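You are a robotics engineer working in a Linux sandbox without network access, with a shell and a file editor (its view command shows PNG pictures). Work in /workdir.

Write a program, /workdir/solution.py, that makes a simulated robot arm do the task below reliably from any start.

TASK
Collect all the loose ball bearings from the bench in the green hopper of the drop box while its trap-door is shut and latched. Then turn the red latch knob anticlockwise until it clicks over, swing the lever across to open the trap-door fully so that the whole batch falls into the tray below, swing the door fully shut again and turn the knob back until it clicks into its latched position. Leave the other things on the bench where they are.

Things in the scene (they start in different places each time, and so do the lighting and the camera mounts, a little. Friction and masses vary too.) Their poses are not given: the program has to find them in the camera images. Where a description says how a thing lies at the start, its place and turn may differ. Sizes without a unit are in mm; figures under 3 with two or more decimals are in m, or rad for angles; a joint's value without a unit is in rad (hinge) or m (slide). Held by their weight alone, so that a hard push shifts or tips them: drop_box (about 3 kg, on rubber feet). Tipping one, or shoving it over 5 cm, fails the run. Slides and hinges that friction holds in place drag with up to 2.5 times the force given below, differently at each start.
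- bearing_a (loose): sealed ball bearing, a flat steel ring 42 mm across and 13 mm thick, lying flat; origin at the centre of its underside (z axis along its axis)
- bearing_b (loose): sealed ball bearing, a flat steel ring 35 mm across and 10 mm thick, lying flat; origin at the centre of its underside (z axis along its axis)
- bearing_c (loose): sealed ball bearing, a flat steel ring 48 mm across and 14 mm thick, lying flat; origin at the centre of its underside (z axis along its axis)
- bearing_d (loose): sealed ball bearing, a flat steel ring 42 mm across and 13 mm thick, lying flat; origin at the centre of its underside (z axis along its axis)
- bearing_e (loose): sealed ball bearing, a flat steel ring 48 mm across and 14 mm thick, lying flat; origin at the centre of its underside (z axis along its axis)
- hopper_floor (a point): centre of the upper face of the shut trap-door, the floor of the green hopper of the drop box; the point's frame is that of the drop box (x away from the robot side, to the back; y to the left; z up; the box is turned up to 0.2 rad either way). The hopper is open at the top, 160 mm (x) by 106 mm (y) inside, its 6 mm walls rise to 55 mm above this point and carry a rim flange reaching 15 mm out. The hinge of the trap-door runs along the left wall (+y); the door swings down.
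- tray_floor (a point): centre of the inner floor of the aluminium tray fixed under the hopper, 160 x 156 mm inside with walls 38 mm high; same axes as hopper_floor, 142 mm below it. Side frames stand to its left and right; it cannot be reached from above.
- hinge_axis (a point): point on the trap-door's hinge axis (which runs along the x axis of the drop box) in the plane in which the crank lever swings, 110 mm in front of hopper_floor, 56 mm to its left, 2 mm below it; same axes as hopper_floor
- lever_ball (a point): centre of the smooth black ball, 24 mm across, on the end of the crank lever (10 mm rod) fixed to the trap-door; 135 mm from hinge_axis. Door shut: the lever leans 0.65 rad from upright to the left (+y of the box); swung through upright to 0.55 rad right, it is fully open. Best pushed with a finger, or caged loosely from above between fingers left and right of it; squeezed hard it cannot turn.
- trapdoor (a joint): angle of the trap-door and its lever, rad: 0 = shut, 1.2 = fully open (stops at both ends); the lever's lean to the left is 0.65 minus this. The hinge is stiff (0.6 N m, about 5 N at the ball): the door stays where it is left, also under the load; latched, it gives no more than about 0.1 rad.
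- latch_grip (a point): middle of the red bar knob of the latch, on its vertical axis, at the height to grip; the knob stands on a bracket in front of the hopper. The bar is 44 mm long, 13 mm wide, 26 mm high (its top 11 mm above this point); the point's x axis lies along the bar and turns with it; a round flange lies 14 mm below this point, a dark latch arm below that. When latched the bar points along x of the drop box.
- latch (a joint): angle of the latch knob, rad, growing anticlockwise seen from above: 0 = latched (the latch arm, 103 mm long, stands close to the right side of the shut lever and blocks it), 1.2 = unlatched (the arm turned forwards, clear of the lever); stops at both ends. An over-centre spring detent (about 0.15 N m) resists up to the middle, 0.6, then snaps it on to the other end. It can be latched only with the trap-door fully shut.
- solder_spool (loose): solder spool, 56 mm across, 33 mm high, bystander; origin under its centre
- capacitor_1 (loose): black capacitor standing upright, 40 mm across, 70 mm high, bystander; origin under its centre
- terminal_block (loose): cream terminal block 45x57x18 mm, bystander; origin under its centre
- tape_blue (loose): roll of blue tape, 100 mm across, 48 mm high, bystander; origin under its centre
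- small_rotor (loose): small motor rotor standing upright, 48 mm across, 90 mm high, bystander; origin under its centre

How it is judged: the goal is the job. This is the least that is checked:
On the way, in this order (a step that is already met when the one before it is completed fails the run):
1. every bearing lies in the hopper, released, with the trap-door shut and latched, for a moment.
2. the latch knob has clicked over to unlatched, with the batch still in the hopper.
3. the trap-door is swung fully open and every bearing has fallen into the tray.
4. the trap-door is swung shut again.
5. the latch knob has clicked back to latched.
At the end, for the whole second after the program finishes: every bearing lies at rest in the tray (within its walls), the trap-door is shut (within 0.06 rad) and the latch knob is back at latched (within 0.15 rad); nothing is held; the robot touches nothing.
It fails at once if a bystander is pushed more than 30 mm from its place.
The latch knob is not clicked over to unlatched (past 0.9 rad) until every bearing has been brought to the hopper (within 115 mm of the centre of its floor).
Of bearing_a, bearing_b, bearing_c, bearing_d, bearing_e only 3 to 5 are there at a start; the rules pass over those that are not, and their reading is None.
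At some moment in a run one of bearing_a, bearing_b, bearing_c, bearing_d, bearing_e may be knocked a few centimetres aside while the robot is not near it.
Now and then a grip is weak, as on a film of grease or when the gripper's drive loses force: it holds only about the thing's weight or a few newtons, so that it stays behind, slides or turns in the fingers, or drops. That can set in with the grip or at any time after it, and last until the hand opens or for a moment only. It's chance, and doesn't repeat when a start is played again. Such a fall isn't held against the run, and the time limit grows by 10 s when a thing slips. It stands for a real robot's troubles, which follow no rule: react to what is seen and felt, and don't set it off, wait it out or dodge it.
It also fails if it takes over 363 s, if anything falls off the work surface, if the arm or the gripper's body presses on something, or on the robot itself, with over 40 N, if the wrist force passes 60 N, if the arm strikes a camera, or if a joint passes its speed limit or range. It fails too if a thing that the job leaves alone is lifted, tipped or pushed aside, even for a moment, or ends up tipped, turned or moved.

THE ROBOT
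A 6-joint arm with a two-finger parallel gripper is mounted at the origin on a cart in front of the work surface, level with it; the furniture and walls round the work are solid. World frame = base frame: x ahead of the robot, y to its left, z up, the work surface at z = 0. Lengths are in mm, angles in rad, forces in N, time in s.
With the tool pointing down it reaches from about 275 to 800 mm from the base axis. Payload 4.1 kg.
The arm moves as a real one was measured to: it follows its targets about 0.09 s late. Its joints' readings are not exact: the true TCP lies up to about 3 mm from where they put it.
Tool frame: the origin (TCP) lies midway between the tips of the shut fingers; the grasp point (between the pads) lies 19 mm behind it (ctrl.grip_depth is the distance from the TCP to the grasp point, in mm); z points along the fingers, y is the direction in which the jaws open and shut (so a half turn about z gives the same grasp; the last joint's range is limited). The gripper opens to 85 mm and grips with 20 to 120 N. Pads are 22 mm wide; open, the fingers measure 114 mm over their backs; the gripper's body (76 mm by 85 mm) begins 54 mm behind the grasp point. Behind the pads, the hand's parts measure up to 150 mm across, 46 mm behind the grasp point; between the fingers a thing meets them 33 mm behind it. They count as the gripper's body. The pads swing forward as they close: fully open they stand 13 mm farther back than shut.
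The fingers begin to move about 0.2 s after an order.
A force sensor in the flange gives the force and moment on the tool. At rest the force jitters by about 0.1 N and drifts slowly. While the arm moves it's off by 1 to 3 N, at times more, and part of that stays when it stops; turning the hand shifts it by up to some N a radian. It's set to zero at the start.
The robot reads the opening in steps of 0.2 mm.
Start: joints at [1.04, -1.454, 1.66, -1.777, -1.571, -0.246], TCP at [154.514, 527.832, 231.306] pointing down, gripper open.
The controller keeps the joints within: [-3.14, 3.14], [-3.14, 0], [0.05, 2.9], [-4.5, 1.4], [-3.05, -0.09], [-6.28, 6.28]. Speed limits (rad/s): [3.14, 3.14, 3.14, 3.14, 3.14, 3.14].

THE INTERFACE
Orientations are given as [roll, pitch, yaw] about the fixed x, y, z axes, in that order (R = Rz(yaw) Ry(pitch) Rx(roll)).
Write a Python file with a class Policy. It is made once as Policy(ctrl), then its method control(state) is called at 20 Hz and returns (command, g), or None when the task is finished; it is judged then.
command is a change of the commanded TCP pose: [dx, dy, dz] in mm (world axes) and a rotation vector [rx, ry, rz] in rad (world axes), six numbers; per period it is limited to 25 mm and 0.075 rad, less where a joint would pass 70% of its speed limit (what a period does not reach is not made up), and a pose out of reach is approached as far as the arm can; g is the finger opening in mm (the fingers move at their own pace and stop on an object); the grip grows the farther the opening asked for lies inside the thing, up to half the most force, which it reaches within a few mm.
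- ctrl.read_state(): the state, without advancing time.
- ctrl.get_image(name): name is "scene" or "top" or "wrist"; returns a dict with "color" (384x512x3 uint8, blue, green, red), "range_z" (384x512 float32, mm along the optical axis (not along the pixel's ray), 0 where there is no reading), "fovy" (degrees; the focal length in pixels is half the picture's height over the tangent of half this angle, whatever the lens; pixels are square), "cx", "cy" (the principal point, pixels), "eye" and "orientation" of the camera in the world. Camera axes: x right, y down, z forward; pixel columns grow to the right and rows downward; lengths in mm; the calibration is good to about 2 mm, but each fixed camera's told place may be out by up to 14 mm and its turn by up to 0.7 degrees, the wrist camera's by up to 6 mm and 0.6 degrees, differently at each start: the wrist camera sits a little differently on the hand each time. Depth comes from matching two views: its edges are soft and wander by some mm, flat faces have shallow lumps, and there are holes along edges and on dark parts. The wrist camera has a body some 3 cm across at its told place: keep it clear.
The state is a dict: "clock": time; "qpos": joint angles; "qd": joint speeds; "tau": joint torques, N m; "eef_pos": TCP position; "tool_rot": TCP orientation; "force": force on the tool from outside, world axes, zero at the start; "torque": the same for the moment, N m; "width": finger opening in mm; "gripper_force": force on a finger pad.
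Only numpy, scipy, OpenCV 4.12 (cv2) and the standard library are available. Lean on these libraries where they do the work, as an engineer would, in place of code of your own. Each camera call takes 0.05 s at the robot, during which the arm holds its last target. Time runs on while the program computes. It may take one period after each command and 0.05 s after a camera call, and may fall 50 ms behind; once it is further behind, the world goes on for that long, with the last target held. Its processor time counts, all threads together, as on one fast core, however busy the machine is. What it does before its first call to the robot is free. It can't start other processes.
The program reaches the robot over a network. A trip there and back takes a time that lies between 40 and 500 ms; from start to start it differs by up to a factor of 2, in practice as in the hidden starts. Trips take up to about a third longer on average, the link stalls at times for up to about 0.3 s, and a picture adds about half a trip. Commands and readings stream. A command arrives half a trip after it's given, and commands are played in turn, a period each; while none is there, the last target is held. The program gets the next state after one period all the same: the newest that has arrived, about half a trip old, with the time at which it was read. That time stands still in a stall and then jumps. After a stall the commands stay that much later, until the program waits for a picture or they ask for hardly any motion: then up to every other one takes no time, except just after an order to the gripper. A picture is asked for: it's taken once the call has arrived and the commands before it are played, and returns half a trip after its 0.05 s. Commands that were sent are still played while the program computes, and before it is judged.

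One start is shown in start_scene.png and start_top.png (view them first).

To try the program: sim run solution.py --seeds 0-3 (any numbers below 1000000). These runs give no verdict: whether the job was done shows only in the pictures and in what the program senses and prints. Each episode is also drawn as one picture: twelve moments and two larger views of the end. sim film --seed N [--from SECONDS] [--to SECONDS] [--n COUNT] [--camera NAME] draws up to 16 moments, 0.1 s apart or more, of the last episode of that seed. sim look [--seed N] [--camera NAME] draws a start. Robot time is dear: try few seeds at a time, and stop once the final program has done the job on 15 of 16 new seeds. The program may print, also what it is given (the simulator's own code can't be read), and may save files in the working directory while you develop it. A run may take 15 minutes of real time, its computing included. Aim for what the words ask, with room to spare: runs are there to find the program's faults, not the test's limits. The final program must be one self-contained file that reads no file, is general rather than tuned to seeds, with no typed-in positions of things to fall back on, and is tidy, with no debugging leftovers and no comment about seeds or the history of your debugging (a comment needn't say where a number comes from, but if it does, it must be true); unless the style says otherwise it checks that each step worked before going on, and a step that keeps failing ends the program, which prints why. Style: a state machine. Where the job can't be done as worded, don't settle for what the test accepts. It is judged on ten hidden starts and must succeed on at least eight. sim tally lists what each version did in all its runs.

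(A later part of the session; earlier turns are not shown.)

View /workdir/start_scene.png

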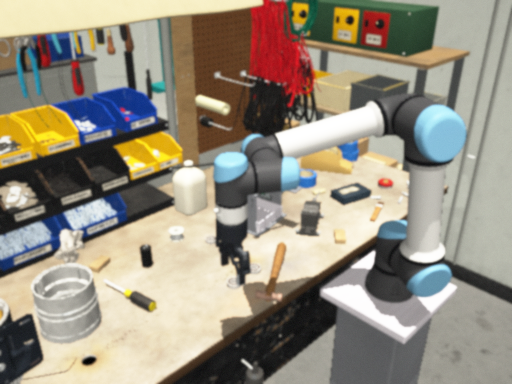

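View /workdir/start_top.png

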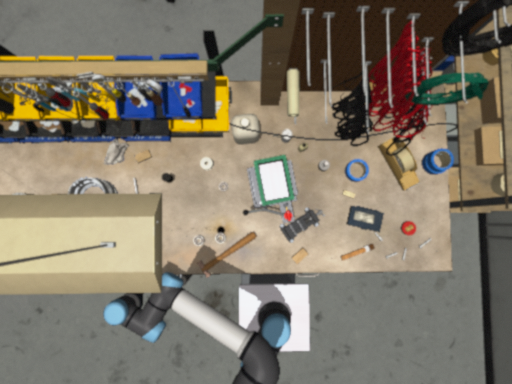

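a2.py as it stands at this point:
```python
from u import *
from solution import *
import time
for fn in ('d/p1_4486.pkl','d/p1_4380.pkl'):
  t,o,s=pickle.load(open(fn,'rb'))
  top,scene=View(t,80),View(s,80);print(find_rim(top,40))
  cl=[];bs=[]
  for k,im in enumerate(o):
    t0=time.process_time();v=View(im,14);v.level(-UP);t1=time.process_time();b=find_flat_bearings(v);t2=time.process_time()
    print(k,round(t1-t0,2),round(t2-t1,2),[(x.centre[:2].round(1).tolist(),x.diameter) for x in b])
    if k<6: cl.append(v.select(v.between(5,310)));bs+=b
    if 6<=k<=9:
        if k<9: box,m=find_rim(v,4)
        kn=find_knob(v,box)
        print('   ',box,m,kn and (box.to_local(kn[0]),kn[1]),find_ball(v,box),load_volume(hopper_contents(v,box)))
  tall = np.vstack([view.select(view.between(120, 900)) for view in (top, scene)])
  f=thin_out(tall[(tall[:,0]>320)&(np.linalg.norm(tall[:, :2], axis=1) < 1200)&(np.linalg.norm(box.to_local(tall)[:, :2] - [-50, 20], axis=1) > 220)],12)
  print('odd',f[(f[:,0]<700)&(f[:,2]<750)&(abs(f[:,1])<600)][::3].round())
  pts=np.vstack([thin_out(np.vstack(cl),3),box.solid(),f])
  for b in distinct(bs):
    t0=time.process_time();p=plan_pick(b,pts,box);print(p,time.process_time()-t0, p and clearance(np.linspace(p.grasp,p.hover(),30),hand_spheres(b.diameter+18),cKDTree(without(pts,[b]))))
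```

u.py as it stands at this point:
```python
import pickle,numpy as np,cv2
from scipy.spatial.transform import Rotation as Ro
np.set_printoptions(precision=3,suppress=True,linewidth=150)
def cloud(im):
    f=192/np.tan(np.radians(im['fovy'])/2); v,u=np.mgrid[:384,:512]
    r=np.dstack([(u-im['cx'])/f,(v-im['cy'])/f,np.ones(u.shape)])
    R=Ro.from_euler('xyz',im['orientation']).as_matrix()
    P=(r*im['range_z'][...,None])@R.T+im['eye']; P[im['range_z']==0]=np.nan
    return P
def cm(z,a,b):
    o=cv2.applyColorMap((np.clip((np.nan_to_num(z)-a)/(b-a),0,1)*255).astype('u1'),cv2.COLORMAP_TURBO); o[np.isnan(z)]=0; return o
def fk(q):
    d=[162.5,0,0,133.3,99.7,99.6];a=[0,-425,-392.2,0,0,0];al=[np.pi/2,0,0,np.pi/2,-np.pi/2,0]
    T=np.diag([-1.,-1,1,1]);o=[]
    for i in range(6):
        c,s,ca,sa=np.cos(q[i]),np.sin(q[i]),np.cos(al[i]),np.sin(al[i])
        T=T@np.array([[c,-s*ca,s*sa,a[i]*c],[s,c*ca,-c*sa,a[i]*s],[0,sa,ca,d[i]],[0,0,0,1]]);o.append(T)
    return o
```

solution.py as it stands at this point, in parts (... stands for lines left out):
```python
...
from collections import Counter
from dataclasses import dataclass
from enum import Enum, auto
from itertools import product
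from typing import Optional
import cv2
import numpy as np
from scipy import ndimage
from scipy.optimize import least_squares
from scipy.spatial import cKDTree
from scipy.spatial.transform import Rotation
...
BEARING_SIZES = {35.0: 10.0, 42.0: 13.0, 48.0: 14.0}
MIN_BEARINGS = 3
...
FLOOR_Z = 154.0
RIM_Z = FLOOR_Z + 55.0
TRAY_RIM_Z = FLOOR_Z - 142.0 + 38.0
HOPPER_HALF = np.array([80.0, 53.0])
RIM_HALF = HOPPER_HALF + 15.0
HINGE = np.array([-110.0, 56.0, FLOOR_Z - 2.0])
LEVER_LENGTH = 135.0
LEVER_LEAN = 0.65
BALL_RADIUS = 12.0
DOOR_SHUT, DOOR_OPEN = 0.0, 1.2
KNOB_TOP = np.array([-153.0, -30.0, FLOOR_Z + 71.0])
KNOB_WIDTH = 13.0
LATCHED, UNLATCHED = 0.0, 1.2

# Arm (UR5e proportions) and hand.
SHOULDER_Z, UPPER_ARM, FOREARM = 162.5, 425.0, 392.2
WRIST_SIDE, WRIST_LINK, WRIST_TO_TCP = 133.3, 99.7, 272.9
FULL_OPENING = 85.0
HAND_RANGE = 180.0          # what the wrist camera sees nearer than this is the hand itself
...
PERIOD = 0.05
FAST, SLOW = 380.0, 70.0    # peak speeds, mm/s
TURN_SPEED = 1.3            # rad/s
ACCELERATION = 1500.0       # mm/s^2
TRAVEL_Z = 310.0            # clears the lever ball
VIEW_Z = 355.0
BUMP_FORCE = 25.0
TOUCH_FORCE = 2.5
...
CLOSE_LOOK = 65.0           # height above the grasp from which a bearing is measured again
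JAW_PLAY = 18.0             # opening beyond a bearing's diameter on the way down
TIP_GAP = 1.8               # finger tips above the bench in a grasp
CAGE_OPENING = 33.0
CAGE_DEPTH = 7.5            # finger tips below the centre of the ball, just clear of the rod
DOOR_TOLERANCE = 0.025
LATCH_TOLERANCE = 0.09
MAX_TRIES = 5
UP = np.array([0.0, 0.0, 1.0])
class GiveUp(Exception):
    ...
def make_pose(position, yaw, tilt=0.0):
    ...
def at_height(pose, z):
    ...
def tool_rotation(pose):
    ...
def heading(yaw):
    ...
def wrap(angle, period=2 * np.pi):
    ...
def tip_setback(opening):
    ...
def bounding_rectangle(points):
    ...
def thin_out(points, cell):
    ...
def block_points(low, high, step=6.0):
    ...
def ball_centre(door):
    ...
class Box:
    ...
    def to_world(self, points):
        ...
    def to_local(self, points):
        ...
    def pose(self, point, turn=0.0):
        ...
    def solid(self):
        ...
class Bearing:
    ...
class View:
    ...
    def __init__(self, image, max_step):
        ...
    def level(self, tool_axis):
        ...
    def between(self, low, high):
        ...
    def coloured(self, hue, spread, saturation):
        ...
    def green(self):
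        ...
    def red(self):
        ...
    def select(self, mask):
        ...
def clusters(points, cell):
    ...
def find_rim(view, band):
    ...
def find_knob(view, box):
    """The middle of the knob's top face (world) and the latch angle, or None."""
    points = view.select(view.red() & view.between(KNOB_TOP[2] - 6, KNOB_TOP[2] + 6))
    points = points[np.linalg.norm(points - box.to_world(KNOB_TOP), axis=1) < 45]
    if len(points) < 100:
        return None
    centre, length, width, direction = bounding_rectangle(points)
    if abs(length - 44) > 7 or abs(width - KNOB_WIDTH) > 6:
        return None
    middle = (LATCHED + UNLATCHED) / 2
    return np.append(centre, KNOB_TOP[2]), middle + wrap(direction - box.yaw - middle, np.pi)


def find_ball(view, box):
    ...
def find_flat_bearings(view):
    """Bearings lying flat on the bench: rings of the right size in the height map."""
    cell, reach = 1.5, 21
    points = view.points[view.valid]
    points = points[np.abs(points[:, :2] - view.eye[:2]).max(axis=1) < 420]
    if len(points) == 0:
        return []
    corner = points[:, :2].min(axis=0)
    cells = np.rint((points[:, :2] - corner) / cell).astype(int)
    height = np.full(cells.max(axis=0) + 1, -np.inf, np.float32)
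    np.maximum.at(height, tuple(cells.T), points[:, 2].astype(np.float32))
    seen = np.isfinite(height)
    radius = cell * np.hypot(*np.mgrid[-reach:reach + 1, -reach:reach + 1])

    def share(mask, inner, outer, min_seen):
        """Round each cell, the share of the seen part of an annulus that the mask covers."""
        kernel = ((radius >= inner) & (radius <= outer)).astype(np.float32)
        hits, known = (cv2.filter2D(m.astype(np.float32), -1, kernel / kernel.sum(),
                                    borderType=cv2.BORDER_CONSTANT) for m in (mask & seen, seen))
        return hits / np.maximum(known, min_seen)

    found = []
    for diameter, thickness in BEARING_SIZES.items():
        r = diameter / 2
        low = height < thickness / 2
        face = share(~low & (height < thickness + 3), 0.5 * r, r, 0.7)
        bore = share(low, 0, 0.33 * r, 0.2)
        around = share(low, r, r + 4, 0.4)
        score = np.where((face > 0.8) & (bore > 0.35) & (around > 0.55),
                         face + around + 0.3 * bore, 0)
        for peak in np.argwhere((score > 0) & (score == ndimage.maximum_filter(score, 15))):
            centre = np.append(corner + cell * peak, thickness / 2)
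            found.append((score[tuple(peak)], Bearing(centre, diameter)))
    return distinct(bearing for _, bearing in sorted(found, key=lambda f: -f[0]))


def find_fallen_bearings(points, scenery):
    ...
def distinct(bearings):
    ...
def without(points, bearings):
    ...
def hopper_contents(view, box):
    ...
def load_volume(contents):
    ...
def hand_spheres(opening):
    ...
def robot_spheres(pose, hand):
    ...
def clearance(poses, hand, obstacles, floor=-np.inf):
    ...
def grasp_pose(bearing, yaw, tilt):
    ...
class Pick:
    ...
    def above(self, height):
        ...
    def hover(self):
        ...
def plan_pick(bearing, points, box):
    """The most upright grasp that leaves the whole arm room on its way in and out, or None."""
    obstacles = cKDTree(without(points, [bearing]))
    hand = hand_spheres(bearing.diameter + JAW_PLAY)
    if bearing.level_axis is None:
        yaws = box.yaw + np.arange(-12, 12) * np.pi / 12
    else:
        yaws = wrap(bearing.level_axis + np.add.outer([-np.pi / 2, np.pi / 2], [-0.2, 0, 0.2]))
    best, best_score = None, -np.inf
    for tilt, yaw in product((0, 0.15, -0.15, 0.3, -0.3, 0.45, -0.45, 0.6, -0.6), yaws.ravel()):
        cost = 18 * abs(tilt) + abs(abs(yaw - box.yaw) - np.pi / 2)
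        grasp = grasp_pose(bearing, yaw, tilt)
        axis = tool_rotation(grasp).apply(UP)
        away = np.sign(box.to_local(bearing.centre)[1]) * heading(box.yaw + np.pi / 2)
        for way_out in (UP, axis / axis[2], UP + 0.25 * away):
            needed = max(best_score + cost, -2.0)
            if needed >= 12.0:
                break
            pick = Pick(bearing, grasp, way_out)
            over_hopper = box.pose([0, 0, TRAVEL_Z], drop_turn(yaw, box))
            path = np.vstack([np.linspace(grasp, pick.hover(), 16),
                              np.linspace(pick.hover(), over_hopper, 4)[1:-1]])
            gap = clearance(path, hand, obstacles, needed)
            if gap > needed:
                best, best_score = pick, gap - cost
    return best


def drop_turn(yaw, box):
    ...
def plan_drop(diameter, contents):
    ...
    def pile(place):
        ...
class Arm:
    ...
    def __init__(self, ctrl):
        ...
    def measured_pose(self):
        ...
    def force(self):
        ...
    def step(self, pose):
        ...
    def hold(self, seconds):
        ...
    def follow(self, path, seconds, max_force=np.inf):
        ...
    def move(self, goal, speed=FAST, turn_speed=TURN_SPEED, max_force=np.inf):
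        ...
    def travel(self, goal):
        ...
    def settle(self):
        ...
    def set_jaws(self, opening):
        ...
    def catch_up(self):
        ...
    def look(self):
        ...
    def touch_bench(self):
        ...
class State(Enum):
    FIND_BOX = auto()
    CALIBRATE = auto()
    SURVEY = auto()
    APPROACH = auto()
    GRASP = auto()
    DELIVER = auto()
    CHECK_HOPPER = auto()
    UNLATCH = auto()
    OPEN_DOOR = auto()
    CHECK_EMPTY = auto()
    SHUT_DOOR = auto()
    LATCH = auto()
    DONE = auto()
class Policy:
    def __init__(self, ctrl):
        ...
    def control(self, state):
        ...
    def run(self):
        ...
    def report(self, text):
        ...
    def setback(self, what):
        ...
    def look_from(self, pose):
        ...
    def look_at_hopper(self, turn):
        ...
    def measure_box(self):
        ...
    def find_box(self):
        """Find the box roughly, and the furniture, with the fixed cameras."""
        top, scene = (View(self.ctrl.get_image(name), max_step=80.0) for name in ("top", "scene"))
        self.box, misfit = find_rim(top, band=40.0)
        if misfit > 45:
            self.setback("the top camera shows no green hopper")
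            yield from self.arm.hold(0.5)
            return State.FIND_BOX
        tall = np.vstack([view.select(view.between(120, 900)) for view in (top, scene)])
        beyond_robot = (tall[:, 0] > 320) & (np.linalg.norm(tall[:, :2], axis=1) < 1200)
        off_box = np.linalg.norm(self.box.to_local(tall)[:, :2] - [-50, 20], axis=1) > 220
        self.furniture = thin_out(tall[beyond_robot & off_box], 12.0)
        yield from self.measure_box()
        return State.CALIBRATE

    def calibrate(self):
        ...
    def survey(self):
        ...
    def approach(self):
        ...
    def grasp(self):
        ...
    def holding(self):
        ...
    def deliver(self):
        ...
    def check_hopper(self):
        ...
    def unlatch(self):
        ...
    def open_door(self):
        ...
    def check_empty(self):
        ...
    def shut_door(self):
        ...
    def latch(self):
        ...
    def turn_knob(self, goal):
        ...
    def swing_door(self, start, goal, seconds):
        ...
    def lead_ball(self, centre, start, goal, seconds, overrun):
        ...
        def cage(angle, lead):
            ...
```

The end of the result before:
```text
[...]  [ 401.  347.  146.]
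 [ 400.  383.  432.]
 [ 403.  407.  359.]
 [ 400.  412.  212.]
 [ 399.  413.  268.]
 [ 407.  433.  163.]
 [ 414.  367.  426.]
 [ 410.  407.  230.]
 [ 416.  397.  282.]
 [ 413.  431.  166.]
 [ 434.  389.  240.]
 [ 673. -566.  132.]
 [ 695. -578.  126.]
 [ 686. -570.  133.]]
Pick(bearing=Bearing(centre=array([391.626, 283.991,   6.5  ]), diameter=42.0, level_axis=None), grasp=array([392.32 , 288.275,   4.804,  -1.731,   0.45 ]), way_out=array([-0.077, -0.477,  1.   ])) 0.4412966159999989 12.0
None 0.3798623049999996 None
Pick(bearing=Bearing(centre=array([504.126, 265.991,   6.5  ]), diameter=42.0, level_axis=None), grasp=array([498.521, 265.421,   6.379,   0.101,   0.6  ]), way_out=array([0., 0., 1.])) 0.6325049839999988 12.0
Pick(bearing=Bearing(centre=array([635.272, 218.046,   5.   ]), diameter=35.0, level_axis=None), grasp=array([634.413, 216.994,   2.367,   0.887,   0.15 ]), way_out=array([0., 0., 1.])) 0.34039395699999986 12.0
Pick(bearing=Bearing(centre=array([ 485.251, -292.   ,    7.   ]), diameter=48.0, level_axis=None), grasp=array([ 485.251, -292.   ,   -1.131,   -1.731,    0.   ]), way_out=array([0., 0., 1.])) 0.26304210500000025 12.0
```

```bash
cd /workdir; cat > ed.py <<'E'
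def ed(*pairs):
    s=open('solution.py').read()
    for a,b in pairs:
        assert s.count(a)==1,(s.count(a),a)
        s=s.replace(a,b)
    open('solution.py','w').write(s)
E
python3 - <<'E'
from ed import ed
ed(('''    return distinct(bearing for _, bearing in sorted(found, key=lambda f: -f[0]))
''','''    rings = distinct(bearing for _, bearing in sorted(found, key=lambda f: -f[0]))
    raised = points[(points[:, 2] > 5) & (points[:, 2] < 17)]
    return [measure_ring(raised, ring.centre[:2]) for ring in rings]


def measure_ring(points, centre):
    """Refine a flat bearing's centre, and tell its size from its upper face."""
    near = points[np.linalg.norm(points[:, :2] - centre, axis=1) < 27]
    top = np.percentile(near[:, 2], 65)
    face = near[np.abs(near[:, 2] - top) < 2.5, :2]
    centre = centre + np.clip(face.mean(axis=0) - centre, -2, 2)
    radius = np.percentile(np.linalg.norm(face - centre, axis=1), 90) + 1.5
    diameter = min(BEARING_SIZES, key=lambda d: np.hypot(d / 2 - radius, BEARING_SIZES[d] - top))
    return Bearing(np.append(centre, BEARING_SIZES[diameter] / 2), diameter)
'''),
('''    centre, length, width, direction = bounding_rectangle(points)
    if abs(length - 44) > 7 or abs(width - KNOB_WIDTH) > 6:
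        return None
''','''    axes = np.linalg.eigh(np.cov(points[:, :2].T))[1]
    low, high = np.percentile(points[:, :2] @ axes, [2, 98], axis=0)
    if np.abs(high - low - [KNOB_WIDTH, KNOB_LENGTH]).max() > 9:
        return None
    centre, direction = axes @ (low + high) / 2, np.arctan2(axes[1, 1], axes[0, 1])
'''),
('KNOB_WIDTH = 13.0','KNOB_LENGTH, KNOB_WIDTH = 44.0, 13.0'),
('cost = 18 * abs(tilt) +','cost = 8 * abs(tilt) + 22 * tilt ** 2 +'))
E
sed -i 's/for view in (top, scene)/for view in (top,)/; /odd/d' a2.py; OMP_NUM_THREADS=1 python3 a2.py | cut -c1-260; python3 mk.py; time sim run dbg.py --seeds 4
```

```text
(Box(origin=array([609.508, 111.271,   0.   ]), yaw=np.float64(-0.18079002218057383)), np.float64(3.4150543212890625))
0 0.04 0.27 [([445.7, 506.8], 35.0), ([393.1, 257.4], 48.0)]
1 0.05 0.29 [([555.4, 340.1], 42.0), ([602.5, 277.8], 42.0), ([445.5, 503.9], 35.0), ([393.2, 254.6], 48.0)]
2 0.04 0.31 [([391.2, 254.8], 48.0)]
3 0.04 0.27 []
4 0.04 0.27 [([545.3, -129.2], 42.0)]
5 0.04 0.24 [([552.5, -130.8], 48.0)]
6 0.04 0.26 [([551.5, 339.7], 42.0), ([599.6, 276.6], 42.0), ([556.7, -128.4], 48.0)]
    Box(origin=array([621.228, 106.556,   0.   ]), yaw=np.float64(-0.1507153434644728)) 0.7146759033203125 (array([-152.239,  -28.337,  225.   ]), np.float64(-0.010832454251495371)) (array([-109.055,  138.294,  257.313]), np.float64(-0.013307322694101287)) 0.0
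7 0.04 0.23 [([556.0, -126.7], 48.0), ([390.6, 254.2], 48.0)]
    Box(origin=array([622.278, 107.751,   0.   ]), yaw=np.float64(-0.15017645281789527)) 0.9966278076171875 (array([-153.743,  -27.574,  225.   ]), np.float64(0.03333171610679242)) None 319.7747865803192
8 0.03 0.25 [([551.6, 338.9], 42.0), ([599.3, 281.8], 42.0), ([389.9, 252.4], 48.0)]
    Box(origin=array([621.397, 106.618,   0.   ]), yaw=np.float64(-0.15740440517442522)) 1.396697998046875 (array([-152.942,  -30.409,  225.   ]), np.float64(0.017149140416065634)) (array([-110.339,  136.98 ,  257.256]), np.float64(-0.005777891906045274)) 0.0
9 0.03 0.19 [([551.9, 340.0], 42.0), ([390.8, 253.9], 48.0)]
    Box(origin=array([621.397, 106.618,   0.   ]), yaw=np.float64(-0.15740440517442522)) 1.396697998046875 (array([-153.142,  -27.992,  225.   ]), np.float64(-0.008799126258009715)) None 0.0
10 0.03 0.25 [([391.5, 255.6], 48.0), ([444.1, 506.5], 35.0)]
11 0.04 0.13 [([445.6, 506.6], 35.0), ([394.2, 257.1], 48.0)]
Pick(bearing=Bearing(centre=array([445.714, 506.761,   5.   ]), diameter=35.0, level_axis=None), grasp=array([445.714, 506.761,   0.711,  -1.728,   0.   ]), way_out=array([0., 0., 1.])) 0.09399679100000036 12.0
Pick(bearing=Bearing(centre=array([393.097, 257.443,   7.   ]), diameter=48.0, level_axis=None), grasp=array([393.097, 257.443,  -1.131,  -1.99 ,   0.   ]), way_out=array([0., 0., 1.])) 0.12973045900000013 12.0
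Pick(bearing=Bearing(centre=array([555.423, 340.086,   6.5  ]), diameter=42.0, level_axis=None), grasp=array([556.785, 339.48 ,   1.489,  -0.419,  -0.15 ]), way_out=array([-0.138,  0.062,  1.   ])) 0.26455683800000074 7.075402429220105
Pick(bearing=Bearing(centre=array([602.538, 277.805,   6.5  ]), diameter=42.0, level_axis=None), grasp=array([599.805, 274.433,   4.804,   0.89 ,   0.45 ]), way_out=array([0., 0., 1.])) 0.6334493490000002 3.86869416480717
Pick(bearing=Bearing(centre=array([ 545.272, -129.207,    6.5  ]), diameter=42.0, level_axis=None), grasp=array([ 545.272, -129.207,   -0.177,    0.104,    0.   ]), way_out=array([0., 0., 1.])) 0.27034926800000036 7.983859505162119
(Box(origin=array([593.492,   8.674,   0.   ]), yaw=np.float64(-0.17096828408036213)), np.float64(2.3783111572265625))
0 0.04 0.24 [([391.8, 284.8], 42.0), ([477.7, 496.1], 48.0), ([502.1, 266.3], 42.0)]
1 0.04 0.25 [([505.7, 265.2], 42.0), ([391.3, 283.3], 42.0), ([635.1, 218.2], 35.0), ([478.3, 496.1], 48.0)]
2 0.04 0.24 [([392.0, 282.3], 42.0), ([506.1, 265.7], 42.0)]
3 0.03 0.24 [([484.7, -290.0], 48.0)]
4 0.03 0.23 [([484.9, -293.8], 48.0)]
5 0.03 0.24 [([486.0, -293.9], 48.0)]
6 0.04 0.24 [([505.3, 262.8], 42.0), ([633.1, 215.6], 35.0), ([389.9, 281.7], 42.0), ([484.5, -289.7], 48.0)]
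    Box(origin=array([574.699,   6.878,   0.   ]), yaw=np.float64(-0.16624823052235982)) 0.3083038330078125 (array([-150.848,  -29.429,  225.   ]), np.float64(-0.026296814049241335)) (array([-110.404,  137.151,  257.175]), np.float64(-0.007167215101023139)) 0.
7 0.03 0.23 [([490.4, -295.9], 48.0)]
    Box(origin=array([581.08 ,   1.139,   0.   ]), yaw=np.float64(-0.1599502540184865)) 1.3463897705078125 (array([-153.936,  -27.96 ,  225.   ]), np.float64(0.031039583066161724)) None 316.24807784723475
8 0.03 0.23 [([397.0, 286.4], 42.0), ([510.3, 268.8], 42.0), ([640.0, 221.8], 35.0)]
    Box(origin=array([580.067,  12.384,   0.   ]), yaw=np.float64(-0.16050658837020393)) 0.9803619384765625 (array([-151.807,  -30.079,  225.   ]), np.float64(-0.002216424604717049)) (array([-109.974,  137.472,  257.093]), np.float64(-0.009460434081873692)) 0.
9 0.03 0.18 [([390.6, 281.5], 42.0), ([505.6, 263.0], 42.0)]
    Box(origin=array([580.067,  12.384,   0.   ]), yaw=np.float64(-0.16050658837020393)) 0.9803619384765625 (array([-156.19 ,  -35.176,  225.   ]), np.float64(-0.005832540212272641)) None 3385.940921375056
10 0.03 0.24 [([504.5, 265.4], 42.0), ([392.3, 283.6], 42.0), ([477.4, 495.8], 48.0)]
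11 0.04 0.12 [([392.5, 284.3], 42.0), ([474.3, 495.7], 48.0)]
Pick(bearing=Bearing(centre=array([391.839, 284.85 ,   6.5  ]), diameter=42.0, level_axis=None), grasp=array([391.839, 284.85 ,  -0.177,  -1.731,   0.   ]), way_out=array([0., 0., 1.])) 0.08552382000000058 12.0
Pick(bearing=Bearing(centre=array([477.65 , 496.125,   7.   ]), diameter=48.0, level_axis=None), grasp=array([477.65 , 496.125,  -1.131,  -1.731,   0.   ]), way_out=array([0., 0., 1.])) 0.09256307999999969 12.0
Pick(bearing=Bearing(centre=array([502.126, 266.308,   6.5  ]), diameter=42.0, level_axis=None), grasp=array([503.486, 265.697,   1.489,   2.719,   0.15 ]), way_out=array([0., 0., 1.])) 0.15406204000000123 12.0
Pick(bearing=Bearing(centre=array([635.065, 218.151,   5.   ]), diameter=35.0, level_axis=None), grasp=array([634.206, 217.098,   2.367,   0.887,   0.15 ]), way_out=array([0., 0., 1.])) 0.1642924360000002 12.0
Pick(bearing=Bearing(centre=array([ 484.683, -290.   ,    7.   ]), diameter=48.0, level_axis=None), grasp=array([ 484.683, -290.   ,   -1.131,   -1.731,    0.   ]), way_out=array([0., 0., 1.])) 0.14955018899999928 12.0
seed 4: ran (162.12 s, 2.96 s of it while the program computed)
  peaks (forces smoothed over 0.04 s; joint_speed as a share of its limit): {'wrist_N': 18.86, 'joint_speed': 0.53}
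  printed:
    [ 11.5 s] box at [621. 107.], turned -0.15; camera offset [-0.2  0.3]
    [ 22.1 s] 0 in the hopper; on the bench: 35 mm at [445. 505.   5.], 48 mm at [ 553. -130.    7.], 42 mm at [555. 340.   6.], 48 mm at [390. 255.   7.], 42 mm at [603. 277.   6.]
          pick [557.83, 339.42, 3.16, -0.42, -0.3] [-0.28  0.12  1.  ] 42.0 39.3 60
    [ 41.8 s] bearing 1 is in the hopper (load +11 cm^3)
          pick [600.47, 272.97, 4.8, 0.89, 0.45] [0. 0. 1.] 42.0 39.3 60
    [ 56.8 s] bearing 2 is in the hopper (load +11 cm^3)
          pick [553.33, -130.44, -1.13, -1.72, 0.0] [0. 0. 1.] 48.0 45.7 61
    [ 72.2 s] bearing 3 is in the hopper (load +17 cm^3)
          pick [390.73, 257.43, -1.13, -1.72, 0.0] [0. 0. 1.] 48.0 45.7 61
    [ 85.0 s] bearing 4 is in the hopper (load +30 cm^3)
          pick [445.75, 505.97, 0.71, -1.72, 0.0] [0. 0. 1.] 35.0 33.7 24
    [ 99.1 s] bearing 5 is in the hopper (load +19 cm^3)
    [109.8 s] 5 in the hopper; on the bench: none
    [120.3 s] latch at 1.20 rad
    [137.3 s] trap-door at 1.207 rad
    [138.7 s] the batch has fallen into the tray
    [150.2 s] trap-door at -0.003 rad
    [160.5 s] latch at 0.00 rad
    [160.5 s] done: 5 bearings dumped, door shut and latched
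    d/r_44859.pkl bench_z 0.0 trip 0.37
    {'find_box': 5, 'calibrate': 7, 'survey': 7, 'approach': 8, 'grasp': 28, 'deliver': 8, 'check_hopper': 7, 'unlatch': 21, 'open_door': 21, 'check_empty': 5, 'shut_door': 17, 'latch': 12, '': 4}
seed 4 drawn, picture: /workdir/pics/film_4_4.png
1 run

real	7m9.157s
user	0m0.047s
sys	0m0.008s
```

View /workdir/pics/film_4_4.png

```bash
cd /workdir; cat > v.py <<'E'
from u import *
import sys
ims,log=pickle.load(open(sys.argv[1],'rb'))
keys=sys.argv[2].split(',')
L=[]
for i in ims:
    if i['name']=='wrist' and i['where'].split('/')[0] in keys:
        a=cv2.resize(i['color'],(384,288));cv2.putText(a,'%s %.0f'%(i['where'].split('/')[0],i['st']['clock']),(4,280),0,.5,(0,255,255));L.append(a)
L+=[L[0]*0]*(-len(L)%4)
cv2.imwrite('m.png',np.vstack([np.hstack(L[i:i+4]) for i in range(0,len(L),4)]))
E
cat > f.py <<'E'
from u import *
import sys
ims,log=pickle.load(open(sys.argv[1],'rb'))
a,b,n=map(float,sys.argv[2:5])
for st,p,g,w in [l for l in log if a<=l[0]['clock']<=b][::int(n)]:
    print('%.2f'%st['clock'],st['eef_pos'].round(1),round(st['tool_rot'][2],2),'F',st['force'].round(1),'Tz %.2f w %.1f/%.0f gf %.0f'%(st['torque'][2],st['width'],g,st['gripper_force']),'/'.join(w.split('/')[-3:]))
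E
python3 v.py d/r_44859.pkl approach,check_hopper,unlatch,open_door,check_empty,shut_door,latch
python3 -c "
from u import *
ims,log=pickle.load(open('d/r_44859.pkl','rb'))
for i in ims:
  if 'touch' in i['where']: print(i['st']['clock'],i['pose'][2],i['st']['eef_pos'][2],i['st']['force'],i['st']['width'])
print([(round(s['clock'],2),s['force'].round().tolist(),w) for s,p,g,w in log if w.startswith('grasp') and np.linalg.norm(s['force'])>9])
"; python3 f.py d/r_44859.pkl 90 98 6;python3 f.py d/r_44859.pkl 113 119 5; python3 f.py d/r_44859.pkl 126 136 7;python3 f.py d/r_44859.pkl 143 149 6
```

View /workdir/m.png

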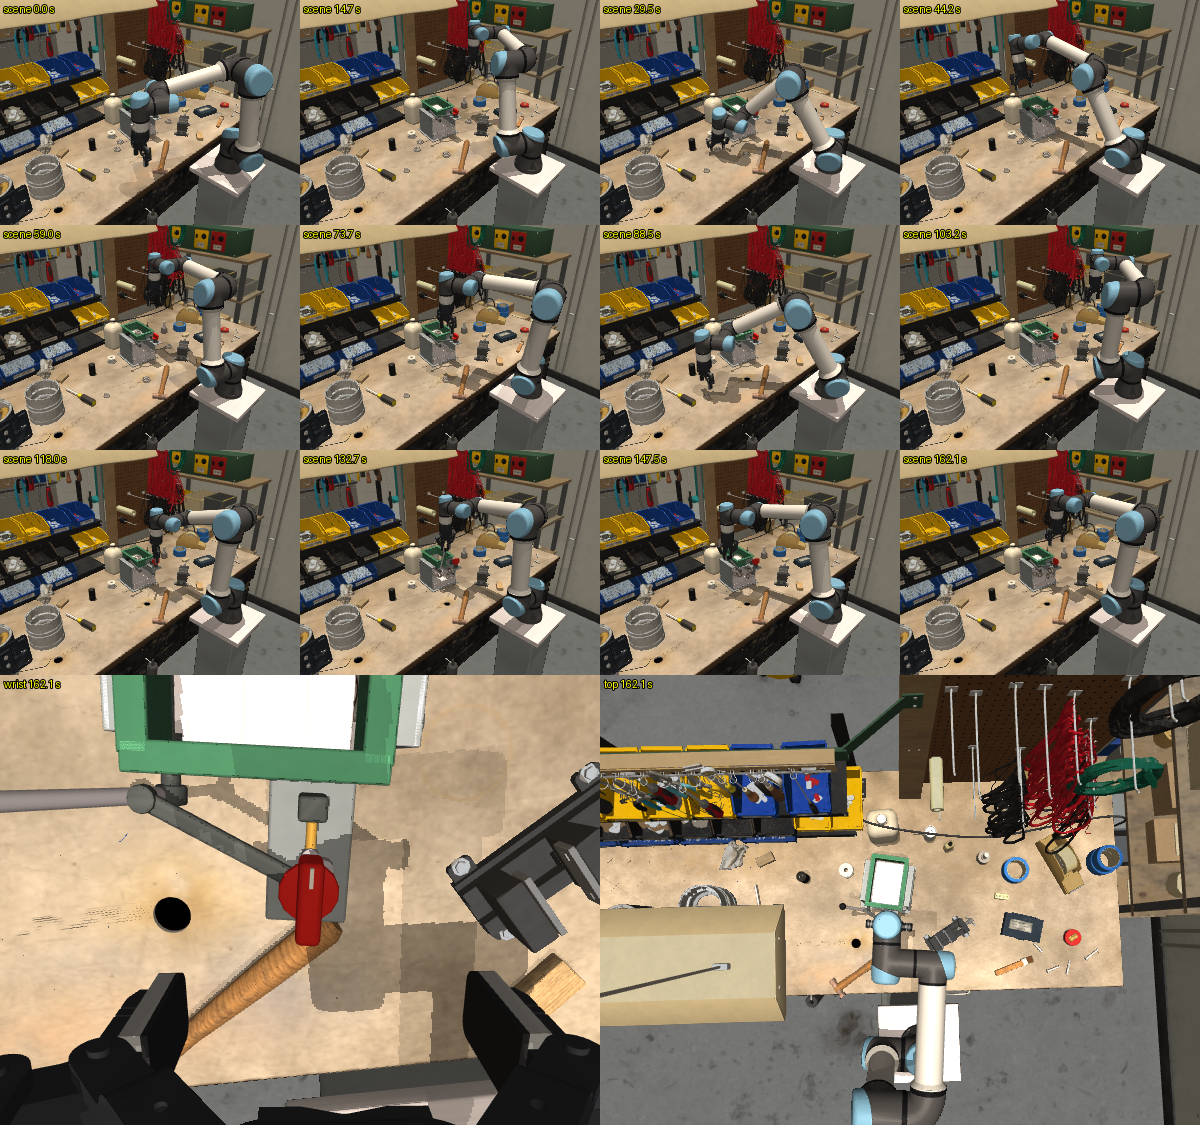

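```text
27.8083 2.581075347328664 2.5765421462090288 [ 1.199  4.153 -0.361] 60.010000000000005
28.55 1.8810753473286639 1.8992234208743826 [ 1.344  3.746 -0.562] 60.010000000000005
29.3167 1.181075347328664 1.1920483511336024 [ 1.349  4.256 -0.431] 60.010000000000005
30.0333 0.48107534732866397 0.5124216709330442 [ 1.093  4.39  -0.854] 60.010000000000005
30.7917 -0.21892465267133598 -0.20048304568968944 [ 1.101  4.649 -1.098] 60.010000000000005
31.4833 -0.9189246526713359 -0.9219260026786629 [ 1.353  4.38  -1.061] 60.010000000000005
32.2333 -1.618924652671336 -1.4105418186929446 [-0.033  3.743  2.071] 60.010000000000005
32.9833 -2.3189246526713356 -1.6648470720382127 [-4.37   2.391  8.808] 60.010000000000005
[(33.04, [-4.0, 2.0, 9.0], 'grasp/move/follow'), (33.09, [-4.0, 2.0, 9.0], 'grasp/move/follow'), (33.13, [-4.0, 2.0, 9.0], 'grasp/set_jaws'), (33.18, [-4.0, 2.0, 9.0], 'grasp/set_jaws'), (33.24, [-4.0, 2.0, 9.0], 'grasp/set_jaws'), (33.74, [-13.0, 2.0, 17.0], 'grasp/set_jaws'), (64.76, [-3.0, 7.0, 27.0], 'grasp/set_jaws'), (64.78, [2.0, 6.0, 15.0], 'grasp/set_jaws'), (64.83, [2.0, 5.0, 10.0], 'grasp/set_jaws'), (64.92, [3.0, 5.0, 10.0], 'grasp/set_jaws'), (64.96, [3.0, 5.0, 10.0], 'grasp/set_jaws'), (65.01, [3.0, 5.0, 10.0], 'grasp/set_jaws'), (65.07, [3.0, 5.0, 9.0], 'grasp/move/follow'), (65.11, [2.0, 5.0, 9.0], 'grasp/move/follow'), (65.15, [3.0, 5.0, 10.0], 'grasp/move/follow'), (65.17, [3.0, 5.0, 9.0], 'grasp/move/follow'), (65.26, [3.0, 5.0, 10.0], 'grasp/move/follow'), (65.28, [2.0, 5.0, 10.0], 'grasp/move/follow'), (65.32, [3.0, 5.0, 10.0], 'grasp/move/follow'), (77.84, [-5.0, 0.0, 22.0], 'grasp/set_jaws'), (77.88, [-1.0, 1.0, 15.0], 'grasp/set_jaws'), (77.93, [-1.0, 1.0, 15.0], 'grasp/set_jaws'), (77.97, [-1.0, 1.0, 15.0], 'grasp/set_jaws'), (78.03, [-1.0, 1.0, 15.0], 'grasp/set_jaws'), (78.08, [-1.0, 1.0, 15.0], 'grasp/set_jaws'), (78.12, [-1.0, 1.0, 15.0], 'grasp/move/follow'), (78.17, [-1.0, 1.0, 15.0], 'grasp/move/follow'), (78.23, [-1.0, 0.0, 15.0],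 'grasp/move/follow'), (78.29, [-1.0, 1.0, 15.0], 'grasp/move/follow'), (78.33, [-1.0, 0.0, 15.0], 'grasp/move/follow'), (78.39, [-1.0, 1.0, 15.0], 'grasp/move/follow'), (91.03, [1.0, 1.0, 15.0], 'grasp/set_jaws')]
90.02 [445.4 505.7  29.9] -1.72 F [5.1 3.3 0.4] Tz -0.05 w 53.0/53 gf 0 grasp/move/follow
90.32 [445.6 505.9  11.8] -1.72 F [ 5.   3.7 -0.4] Tz -0.08 w 53.0/53 gf 0 grasp/move/follow
90.62 [445.8 506.    3.6] -1.72 F [ 4.7  3.8 -0.1] Tz -0.06 w 53.0/19 gf 0 grasp/set_jaws
90.88 [445.7 506.    0.7] -1.72 F [4.8 3.9 0. ] Tz -0.08 w 53.0/19 gf 0 grasp/set_jaws
91.23 [445.9 506.1   1.1] -1.72 F [3.6 2.6 4.9] Tz -0.07 w 32.1/19 gf 59 grasp/set_jaws
91.48 [445.8 506.    0.9] -1.72 F [4.8 3.3 1.5] Tz -0.08 w 33.7/19 gf 25 grasp/set_jaws
91.82 [445.8 506.    0.8] -1.72 F [5.  3.6 1.5] Tz -0.08 w 33.7/19 gf 25 grasp/move/follow
92.12 [445.5 505.7   6.5] -1.72 F [ 4.5  4.  -2.3] Tz -0.08 w 33.7/19 gf 24 grasp/move/follow
92.42 [445.7 505.9  74.3] -1.72 F [ 3.9  4.7 -2. ] Tz -0.06 w 33.7/19 gf 24 grasp/move/follow
92.72 [446.  506.2 181.5] -1.72 F [ 5.4  3.4 -0.6] Tz -0.06 w 33.7/19 gf 24 grasp/move/follow
93.00 [446.  506.2 270.3] -1.72 F [ 4.5  3.7 -1.2] Tz -0.06 w 33.7/19 gf 24 deliver/move/follow
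93.33 [446.4 504.6 309.9] -1.72 F [ 4.9  4.5 -1.1] Tz -0.08 w 33.7/19 gf 24 deliver/move/follow
93.59 [460.7 471.8 309.8] -1.72 F [ 4.   4.6 -0.7] Tz -0.07 w 33.7/19 gf 24 deliver/move/follow
93.91 [497.7 387.9 309.9] -1.72 F [ 4.7  4.  -0.3] Tz -0.06 w 33.7/19 gf 24 deliver/move/follow
94.22 [544.2 282.1 309.9] -1.72 F [ 6.6  4.1 -0.9] Tz -0.08 w 33.7/19 gf 24 deliver/move/follow
94.53 [585.7 187.2 309.9] -1.73 F [ 5.6  3.3 -0.5] Tz -0.08 w 33.7/19 gf 24 deliver/move/follow
94.80 [611.9 127.1 309.8] -1.73 F [ 5.3  2.6 -1. ] Tz -0.07 w 33.7/19 gf 24 deliver/move/follow
95.11 [621.  106.6 305.9] -1.73 F [5.1 2.9 0.6] Tz -0.07 w 33.7/19 gf 24 deliver/move/follow
95.43 [620.9 106.7 250.9] -1.72 F [ 5.2  3.8 -0.8] Tz -0.06 w 33.7/19 gf 24 deliver/move/follow
95.69 [620.7 106.6 228.3] -1.72 F [ 4.2  3.4 -0.6] Tz -0.07 w 33.7/19 gf 24 deliver/move/follow
96.03 [620.8 106.7 213.8] -1.72 F [ 4.9  3.  -0.8] Tz -0.07 w 33.7/19 gf 24 deliver/move/follow
96.32 [620.8 106.7 195.2] -1.72 F [ 5.   3.8 -0.6] Tz -0.07 w 33.7/41 gf 24 deliver/set_jaws
96.62 [620.7 106.7 182.3] -1.72 F [ 5.   3.8 -0.8] Tz -0.08 w 33.7/41 gf 24 deliver/set_jaws
96.92 [620.9 106.7 181.8] -1.72 F [ 5.3  3.7 -0.1] Tz -0.08 w 40.6/41 gf 0 travel/move/follow
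97.22 [620.8 106.7 182. ] -1.72 F [ 5.   3.6 -0.3] Tz -0.07 w 40.6/41 gf 0 travel/move/follow
97.53 [620.9 106.7 226.2] -1.72 F [ 5.2  4.1 -0.7] Tz -0.07 w 40.6/41 gf 0 travel/move/follow
97.82 [621.1 106.7 292.7] -1.72 F [5.5 3.6 1.2] Tz -0.08 w 40.6/85 gf 0 look_from/move/follow
113.03 [465.2 101.6 240.1] -0.15 F [ 1.1  3.1 -0.6] Tz -0.03 w 35.0/35 gf 0 turn_knob/move/follow
113.27 [465.4 101.6 238.9] -0.15 F [0.5 4.1 0.1] Tz -0.04 w 35.0/35 gf 0 turn_knob/move/follow
113.53 [465.3 101.6 228.1] -0.15 F [0.5 3.6 0.6] Tz -0.04 w 35.0/35 gf 0 turn_knob/move/follow
113.77 [465.3 101.6 213.9] -0.15 F [0.4 4.  0.3] Tz -0.04 w 35.0/9 gf 0 unlatch/turn_knob/set_jaws
114.03 [465.3 101.6 205.1] -0.15 F [ 0.7  4.  -0.3] Tz -0.03 w 35.0/9 gf 0 unlatch/turn_knob/set_jaws
114.27 [465.3 101.6 205. ] -0.15 F [ 0.5  4.  -0.4] Tz -0.05 w 19.2/9 gf 0 unlatch/turn_knob/set_jaws
114.53 [465.4 102.2 205.2] -0.15 F [ 0.1 10.5  2.8] Tz -0.23 w 11.7/9 gf 61 unlatch/turn_knob/set_jaws
114.75 [465.4 102.2 205.2] -0.15 F [ 0.1 10.2  2.7] Tz -0.24 w 11.7/9 gf 61 turn_knob/move/follow
114.99 [465.4 102.2 205.2] -0.15 F [-0.  10.7  3. ] Tz -0.24 w 11.7/9 gf 61 turn_knob/move/follow
115.25 [465.4 102.2 205.2] -0.12 F [ 0.6 10.9  2.9] Tz -0.26 w 11.7/9 gf 61 turn_knob/move/follow
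115.50 [465.4 102.3 205.2] -0.04 F [ 0.6 10.6  3. ] Tz -0.24 w 11.7/9 gf 61 turn_knob/move/follow
115.77 [465.4 102.4 205.2] 0.09 F [ 1.4 11.9  2.3] Tz -0.20 w 11.7/9 gf 61 turn_knob/move/follow
116.02 [465.4 102.5 205.2] 0.24 F [ 0.7 13.6  3. ] Tz -0.16 w 11.7/9 gf 61 turn_knob/move/follow
116.28 [465.4 102.7 205.2] 0.42 F [-0.3 14.8  3.5] Tz -0.10 w 11.7/9 gf 61 turn_knob/move/follow
116.53 [465.3 102.8 205.2] 0.59 F [-0.5 15.1  3.5] Tz -0.03 w 11.7/9 gf 61 turn_knob/move/follow
116.78 [465.2 102.9 205.2] 0.74 F [-2.  15.8  4.1] Tz 0.02 w 11.7/9 gf 61 turn_knob/move/follow
117.03 [465.2 103.  205.2] 0.87 F [-3.2 16.6  5.6] Tz 0.07 w 11.7/9 gf 61 turn_knob/move/follow
117.28 [465.1 103.  205.2] 0.96 F [-3.8 15.6  5.9] Tz 0.08 w 11.7/9 gf 62 unlatch/turn_knob/hold
117.51 [465.1 103.1 205.2] 1.0 F [-4.4 16.3  5.7] Tz 0.09 w 11.7/48 gf 62 unlatch/turn_knob/set_jaws
117.74 [465.1 103.1 205.2] 1.0 F [-4.2 16.2  5.8] Tz 0.11 w 11.7/48 gf 62 unlatch/turn_knob/set_jaws
118.03 [465.3 101.6 205. ] 1.0 F [ 0.6  1.2 -0.1] Tz 0.01 w 38.6/48 gf 0 unlatch/turn_knob/set_jaws
118.27 [465.3 101.6 205. ] 1.0 F [ 0.8  1.  -0.3] Tz -0.00 w 47.9/48 gf 0 travel/move/follow
118.53 [465.1 101.6 208. ] 1.0 F [ 0.2  1.  -1.5] Tz 0.01 w 47.9/48 gf 0 travel/move/follow
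118.76 [465.4 101.6 248.7] 1.0 F [0.7 1.9 0.1] Tz 0.01 w 47.9/48 gf 0 travel/move/follow
126.03 [535.3 259.7 265.3] -0.16 F [0.8 3.1 0.5] Tz -0.04 w 33.0/33 gf 0 lead_ball/move/follow
126.40 [535.3 259.7 251.1] -0.16 F [1.1 3.5 0.4] Tz -0.03 w 33.0/33 gf 0 lead_ball/move/follow
126.72 [534.8 257.  250. ] -0.16 F [ 1.2  3.6 -0.1] Tz -0.02 w 33.0/33 gf 0 swing_door/lead_ball/follow
127.09 [534.6 255.5 250.2] -0.16 F [ 2.9  8.2 -2.2] Tz -0.04 w 33.0/33 gf 3 swing_door/lead_ball/follow
127.42 [534.3 254.2 251.2] -0.16 F [ 3.2  8.7 -1.2] Tz -0.05 w 33.0/33 gf 3 swing_door/lead_ball/follow
127.79 [533.9 251.5 253.4] -0.16 F [ 2.8 10.2 -0.7] Tz -0.04 w 33.0/33 gf 3 swing_door/lead_ball/follow
127.92 [533.7 250.3 254.3] -0.16 F [ 2.4 10.3  0.2] Tz -0.03 w 33.0/33 gf 3 swing_door/lead_ball/follow
128.48 [532.9 245.6 257.7] -0.16 F [ 2.1 11.   1.9] Tz -0.03 w 33.0/33 gf 4 swing_door/lead_ball/follow
128.85 [532.  239.9 261.5] -0.16 F [ 0.8 12.1  3.8] Tz 0.00 w 33.0/33 gf 4 swing_door/lead_ball/follow
129.20 [530.9 233.3 265.4] -0.16 F [ 0.6 13.8  7.2] Tz 0.01 w 33.0/33 gf 5 swing_door/lead_ball/follow
129.54 [529.9 225.8 269. ] -0.16 F [ 1.5 14.1  8.2] Tz -0.01 w 33.0/33 gf 5 swing_door/lead_ball/follow
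129.87 [528.7 217.7 272. ] -0.16 F [ 1.7 12.9  8.1] Tz -0.03 w 33.0/33 gf 4 swing_door/lead_ball/follow
130.24 [527.1 207.6 275. ] -0.16 F [ 2.1 11.4  7. ] Tz -0.03 w 33.0/33 gf 4 swing_door/lead_ball/follow
130.59 [525.5 197.6 277.1] -0.16 F [ 1.9 11.   5.1] Tz -0.02 w 33.0/33 gf 3 swing_door/lead_ball/follow
130.92 [524.  188.  278.4] -0.16 F [1.9 7.  3.4] Tz -0.04 w 33.0/33 gf 2 swing_door/lead_ball/follow
131.30 [522.2 176.5 279.1] -0.16 F [1.5 9.4 5.8] Tz -0.03 w 33.0/33 gf 3 swing_door/lead_ball/follow
131.64 [520.5 166.3 278.7] -0.16 F [2.  9.7 4. ] Tz -0.03 w 33.0/33 gf 3 swing_door/lead_ball/follow
131.99 [519.  156.3 277.9] -0.16 F [ 2.2 10.8  6. ] Tz -0.02 w 33.0/33 gf 3 swing_door/lead_ball/follow
132.34 [517.4 146.5 276.2] -0.16 F [ 1.7 10.8  5.2] Tz -0.04 w 33.0/33 gf 3 swing_door/lead_ball/follow
132.68 [516.  137.7 274. ] -0.16 F [ 1.8 10.   5.9] Tz -0.04 w 33.0/33 gf 3 swing_door/lead_ball/follow
133.05 [514.7 129.1 271.2] -0.16 F [ 2.1 10.   5.2] Tz -0.04 w 33.0/33 gf 3 swing_door/lead_ball/follow
133.39 [513.6 122.  268.4] -0.16 F [1.6 9.8 5. ] Tz -0.04 w 33.0/33 gf 3 swing_door/lead_ball/follow
133.72 [512.7 116.2 265.8] -0.16 F [1.7 9.8 4.7] Tz -0.04 w 33.0/33 gf 3 swing_door/lead_ball/follow
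134.09 [511.8 110.7 262.9] -0.16 F [1.7 9.3 5. ] Tz -0.02 w 33.0/33 gf 3 swing_door/lead_ball/follow
134.44 [511.2 106.9 260.8] -0.16 F [2.2 9.4 5. ] Tz -0.03 w 33.0/33 gf 3 swing_door/lead_ball/follow
134.80 [510.9 104.6 259.5] -0.16 F [ 1.8 13.1  8.3] Tz -0.03 w 33.0/33 gf 5 swing_door/lead_ball/hold
135.15 [510.8 104.1 259.1] -0.16 F [ 2.4 17.9 10.4] Tz -0.03 w 33.0/33 gf 7 travel/move/follow
135.47 [510.9 106.5 258.4] -0.16 F [ 1.3  4.2 -0.2] Tz -0.02 w 33.0/33 gf 0 travel/move/follow
135.84 [511.2 107.1 299. ] -0.16 F [0.5 3.  0.9] Tz -0.03 w 33.0/85 gf 0 look_from/move/follow
143.01 [510.9 113.8 257.5] -0.15 F [ 0.2  3.7 -0.3] Tz -0.04 w 33.0/33 gf 0 swing_door/lead_ball/follow
143.30 [511.1 115.5 258.5] -0.15 F [ 0.3 -2.3 -4.6] Tz -0.02 w 33.0/33 gf 3 swing_door/lead_ball/follow
143.60 [511.9 119.8 261.2] -0.15 F [-0.4 -4.1 -1.4] Tz -0.02 w 33.0/33 gf 4 swing_door/lead_ball/follow
143.91 [513.  126.8 265.2] -0.15 F [-2.4 -7.1  3.4] Tz -0.07 w 33.0/33 gf 5 swing_door/lead_ball/follow
144.19 [514.4 135.3 269.4] -0.15 F [-5.5 -9.3 10.3] Tz -0.11 w 33.0/33 gf 7 swing_door/lead_ball/follow
144.51 [516.6 146.9 273.5] -0.15 F [-1.1 -9.4 11.5] Tz -0.04 w 33.0/33 gf 6 swing_door/lead_ball/follow
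144.80 [518.5 159.4 276.2] -0.15 F [-0.6 -7.6 10.2] Tz -0.02 w 33.0/33 gf 6 swing_door/lead_ball/follow
145.09 [520.5 172.9 277.8] -0.15 F [-0.4 -6.1  7.9] Tz -0.04 w 33.0/33 gf 5 swing_door/lead_ball/follow
145.41 [522.7 188.  278. ] -0.15 F [-0.3 -5.5  5.9] Tz -0.02 w 33.0/33 gf 4 swing_door/lead_ball/follow
145.71 [524.9 202.4 276.6] -0.15 F [-0.5 -4.4  7.1] Tz -0.03 w 33.0/33 gf 4 swing_door/lead_ball/follow
145.98 [526.8 215.  274. ] -0.15 F [ 0.7 -4.4  6.5] Tz -0.03 w 33.0/33 gf 4 swing_door/lead_ball/follow
146.29 [528.8 228.2 270. ] -0.15 F [ 0.4 -4.1  5.3] Tz -0.03 w 33.0/33 gf 4 swing_door/lead_ball/follow
146.59 [530.3 238.4 265.7] -0.15 F [ 0.9 -3.   5.4] Tz -0.03 w 33.0/33 gf 3 swing_door/lead_ball/follow
146.91 [531.3 244.6 262.7] -0.15 F [ 0.3 -3.2  5.9] Tz -0.04 w 33.0/33 gf 3 swing_door/lead_ball/follow
147.21 [532.6 253.  257.9] -0.15 F [ 0.5 -3.1  5.7] Tz -0.04 w 33.0/33 gf 3 swing_door/lead_ball/follow
147.47 [533.4 258.5 254.3] -0.15 F [ 0.2 -2.8  5.9] Tz -0.03 w 33.0/33 gf 3 swing_door/lead_ball/follow
147.81 [534.2 263.2 251.1] -0.15 F [-0.1 -2.   6.9] Tz -0.03 w 33.0/33 gf 4 swing_door/lead_ball/hold
148.09 [534.4 264.8 250. ] -0.15 F [ 0.1 -2.4  7.1] Tz -0.03 w 33.0/33 gf 4 travel/move/follow
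148.41 [533.5 261.5 249.5] -0.15 F [ 1.2  3.  -0.3] Tz -0.03 w 33.0/33 gf 0 travel/move/follow
148.71 [533.5 260.9 284.9] -0.15 F [0.9 3.4 0.1] Tz -0.03 w 33.0/85 gf 0 look_from/move/follow
148.99 [533.3 260.7 313.2] -0.15 F [ 0.6  4.3 -0.6] Tz -0.04 w 33.0/85 gf 0 look_from/move/follow
```

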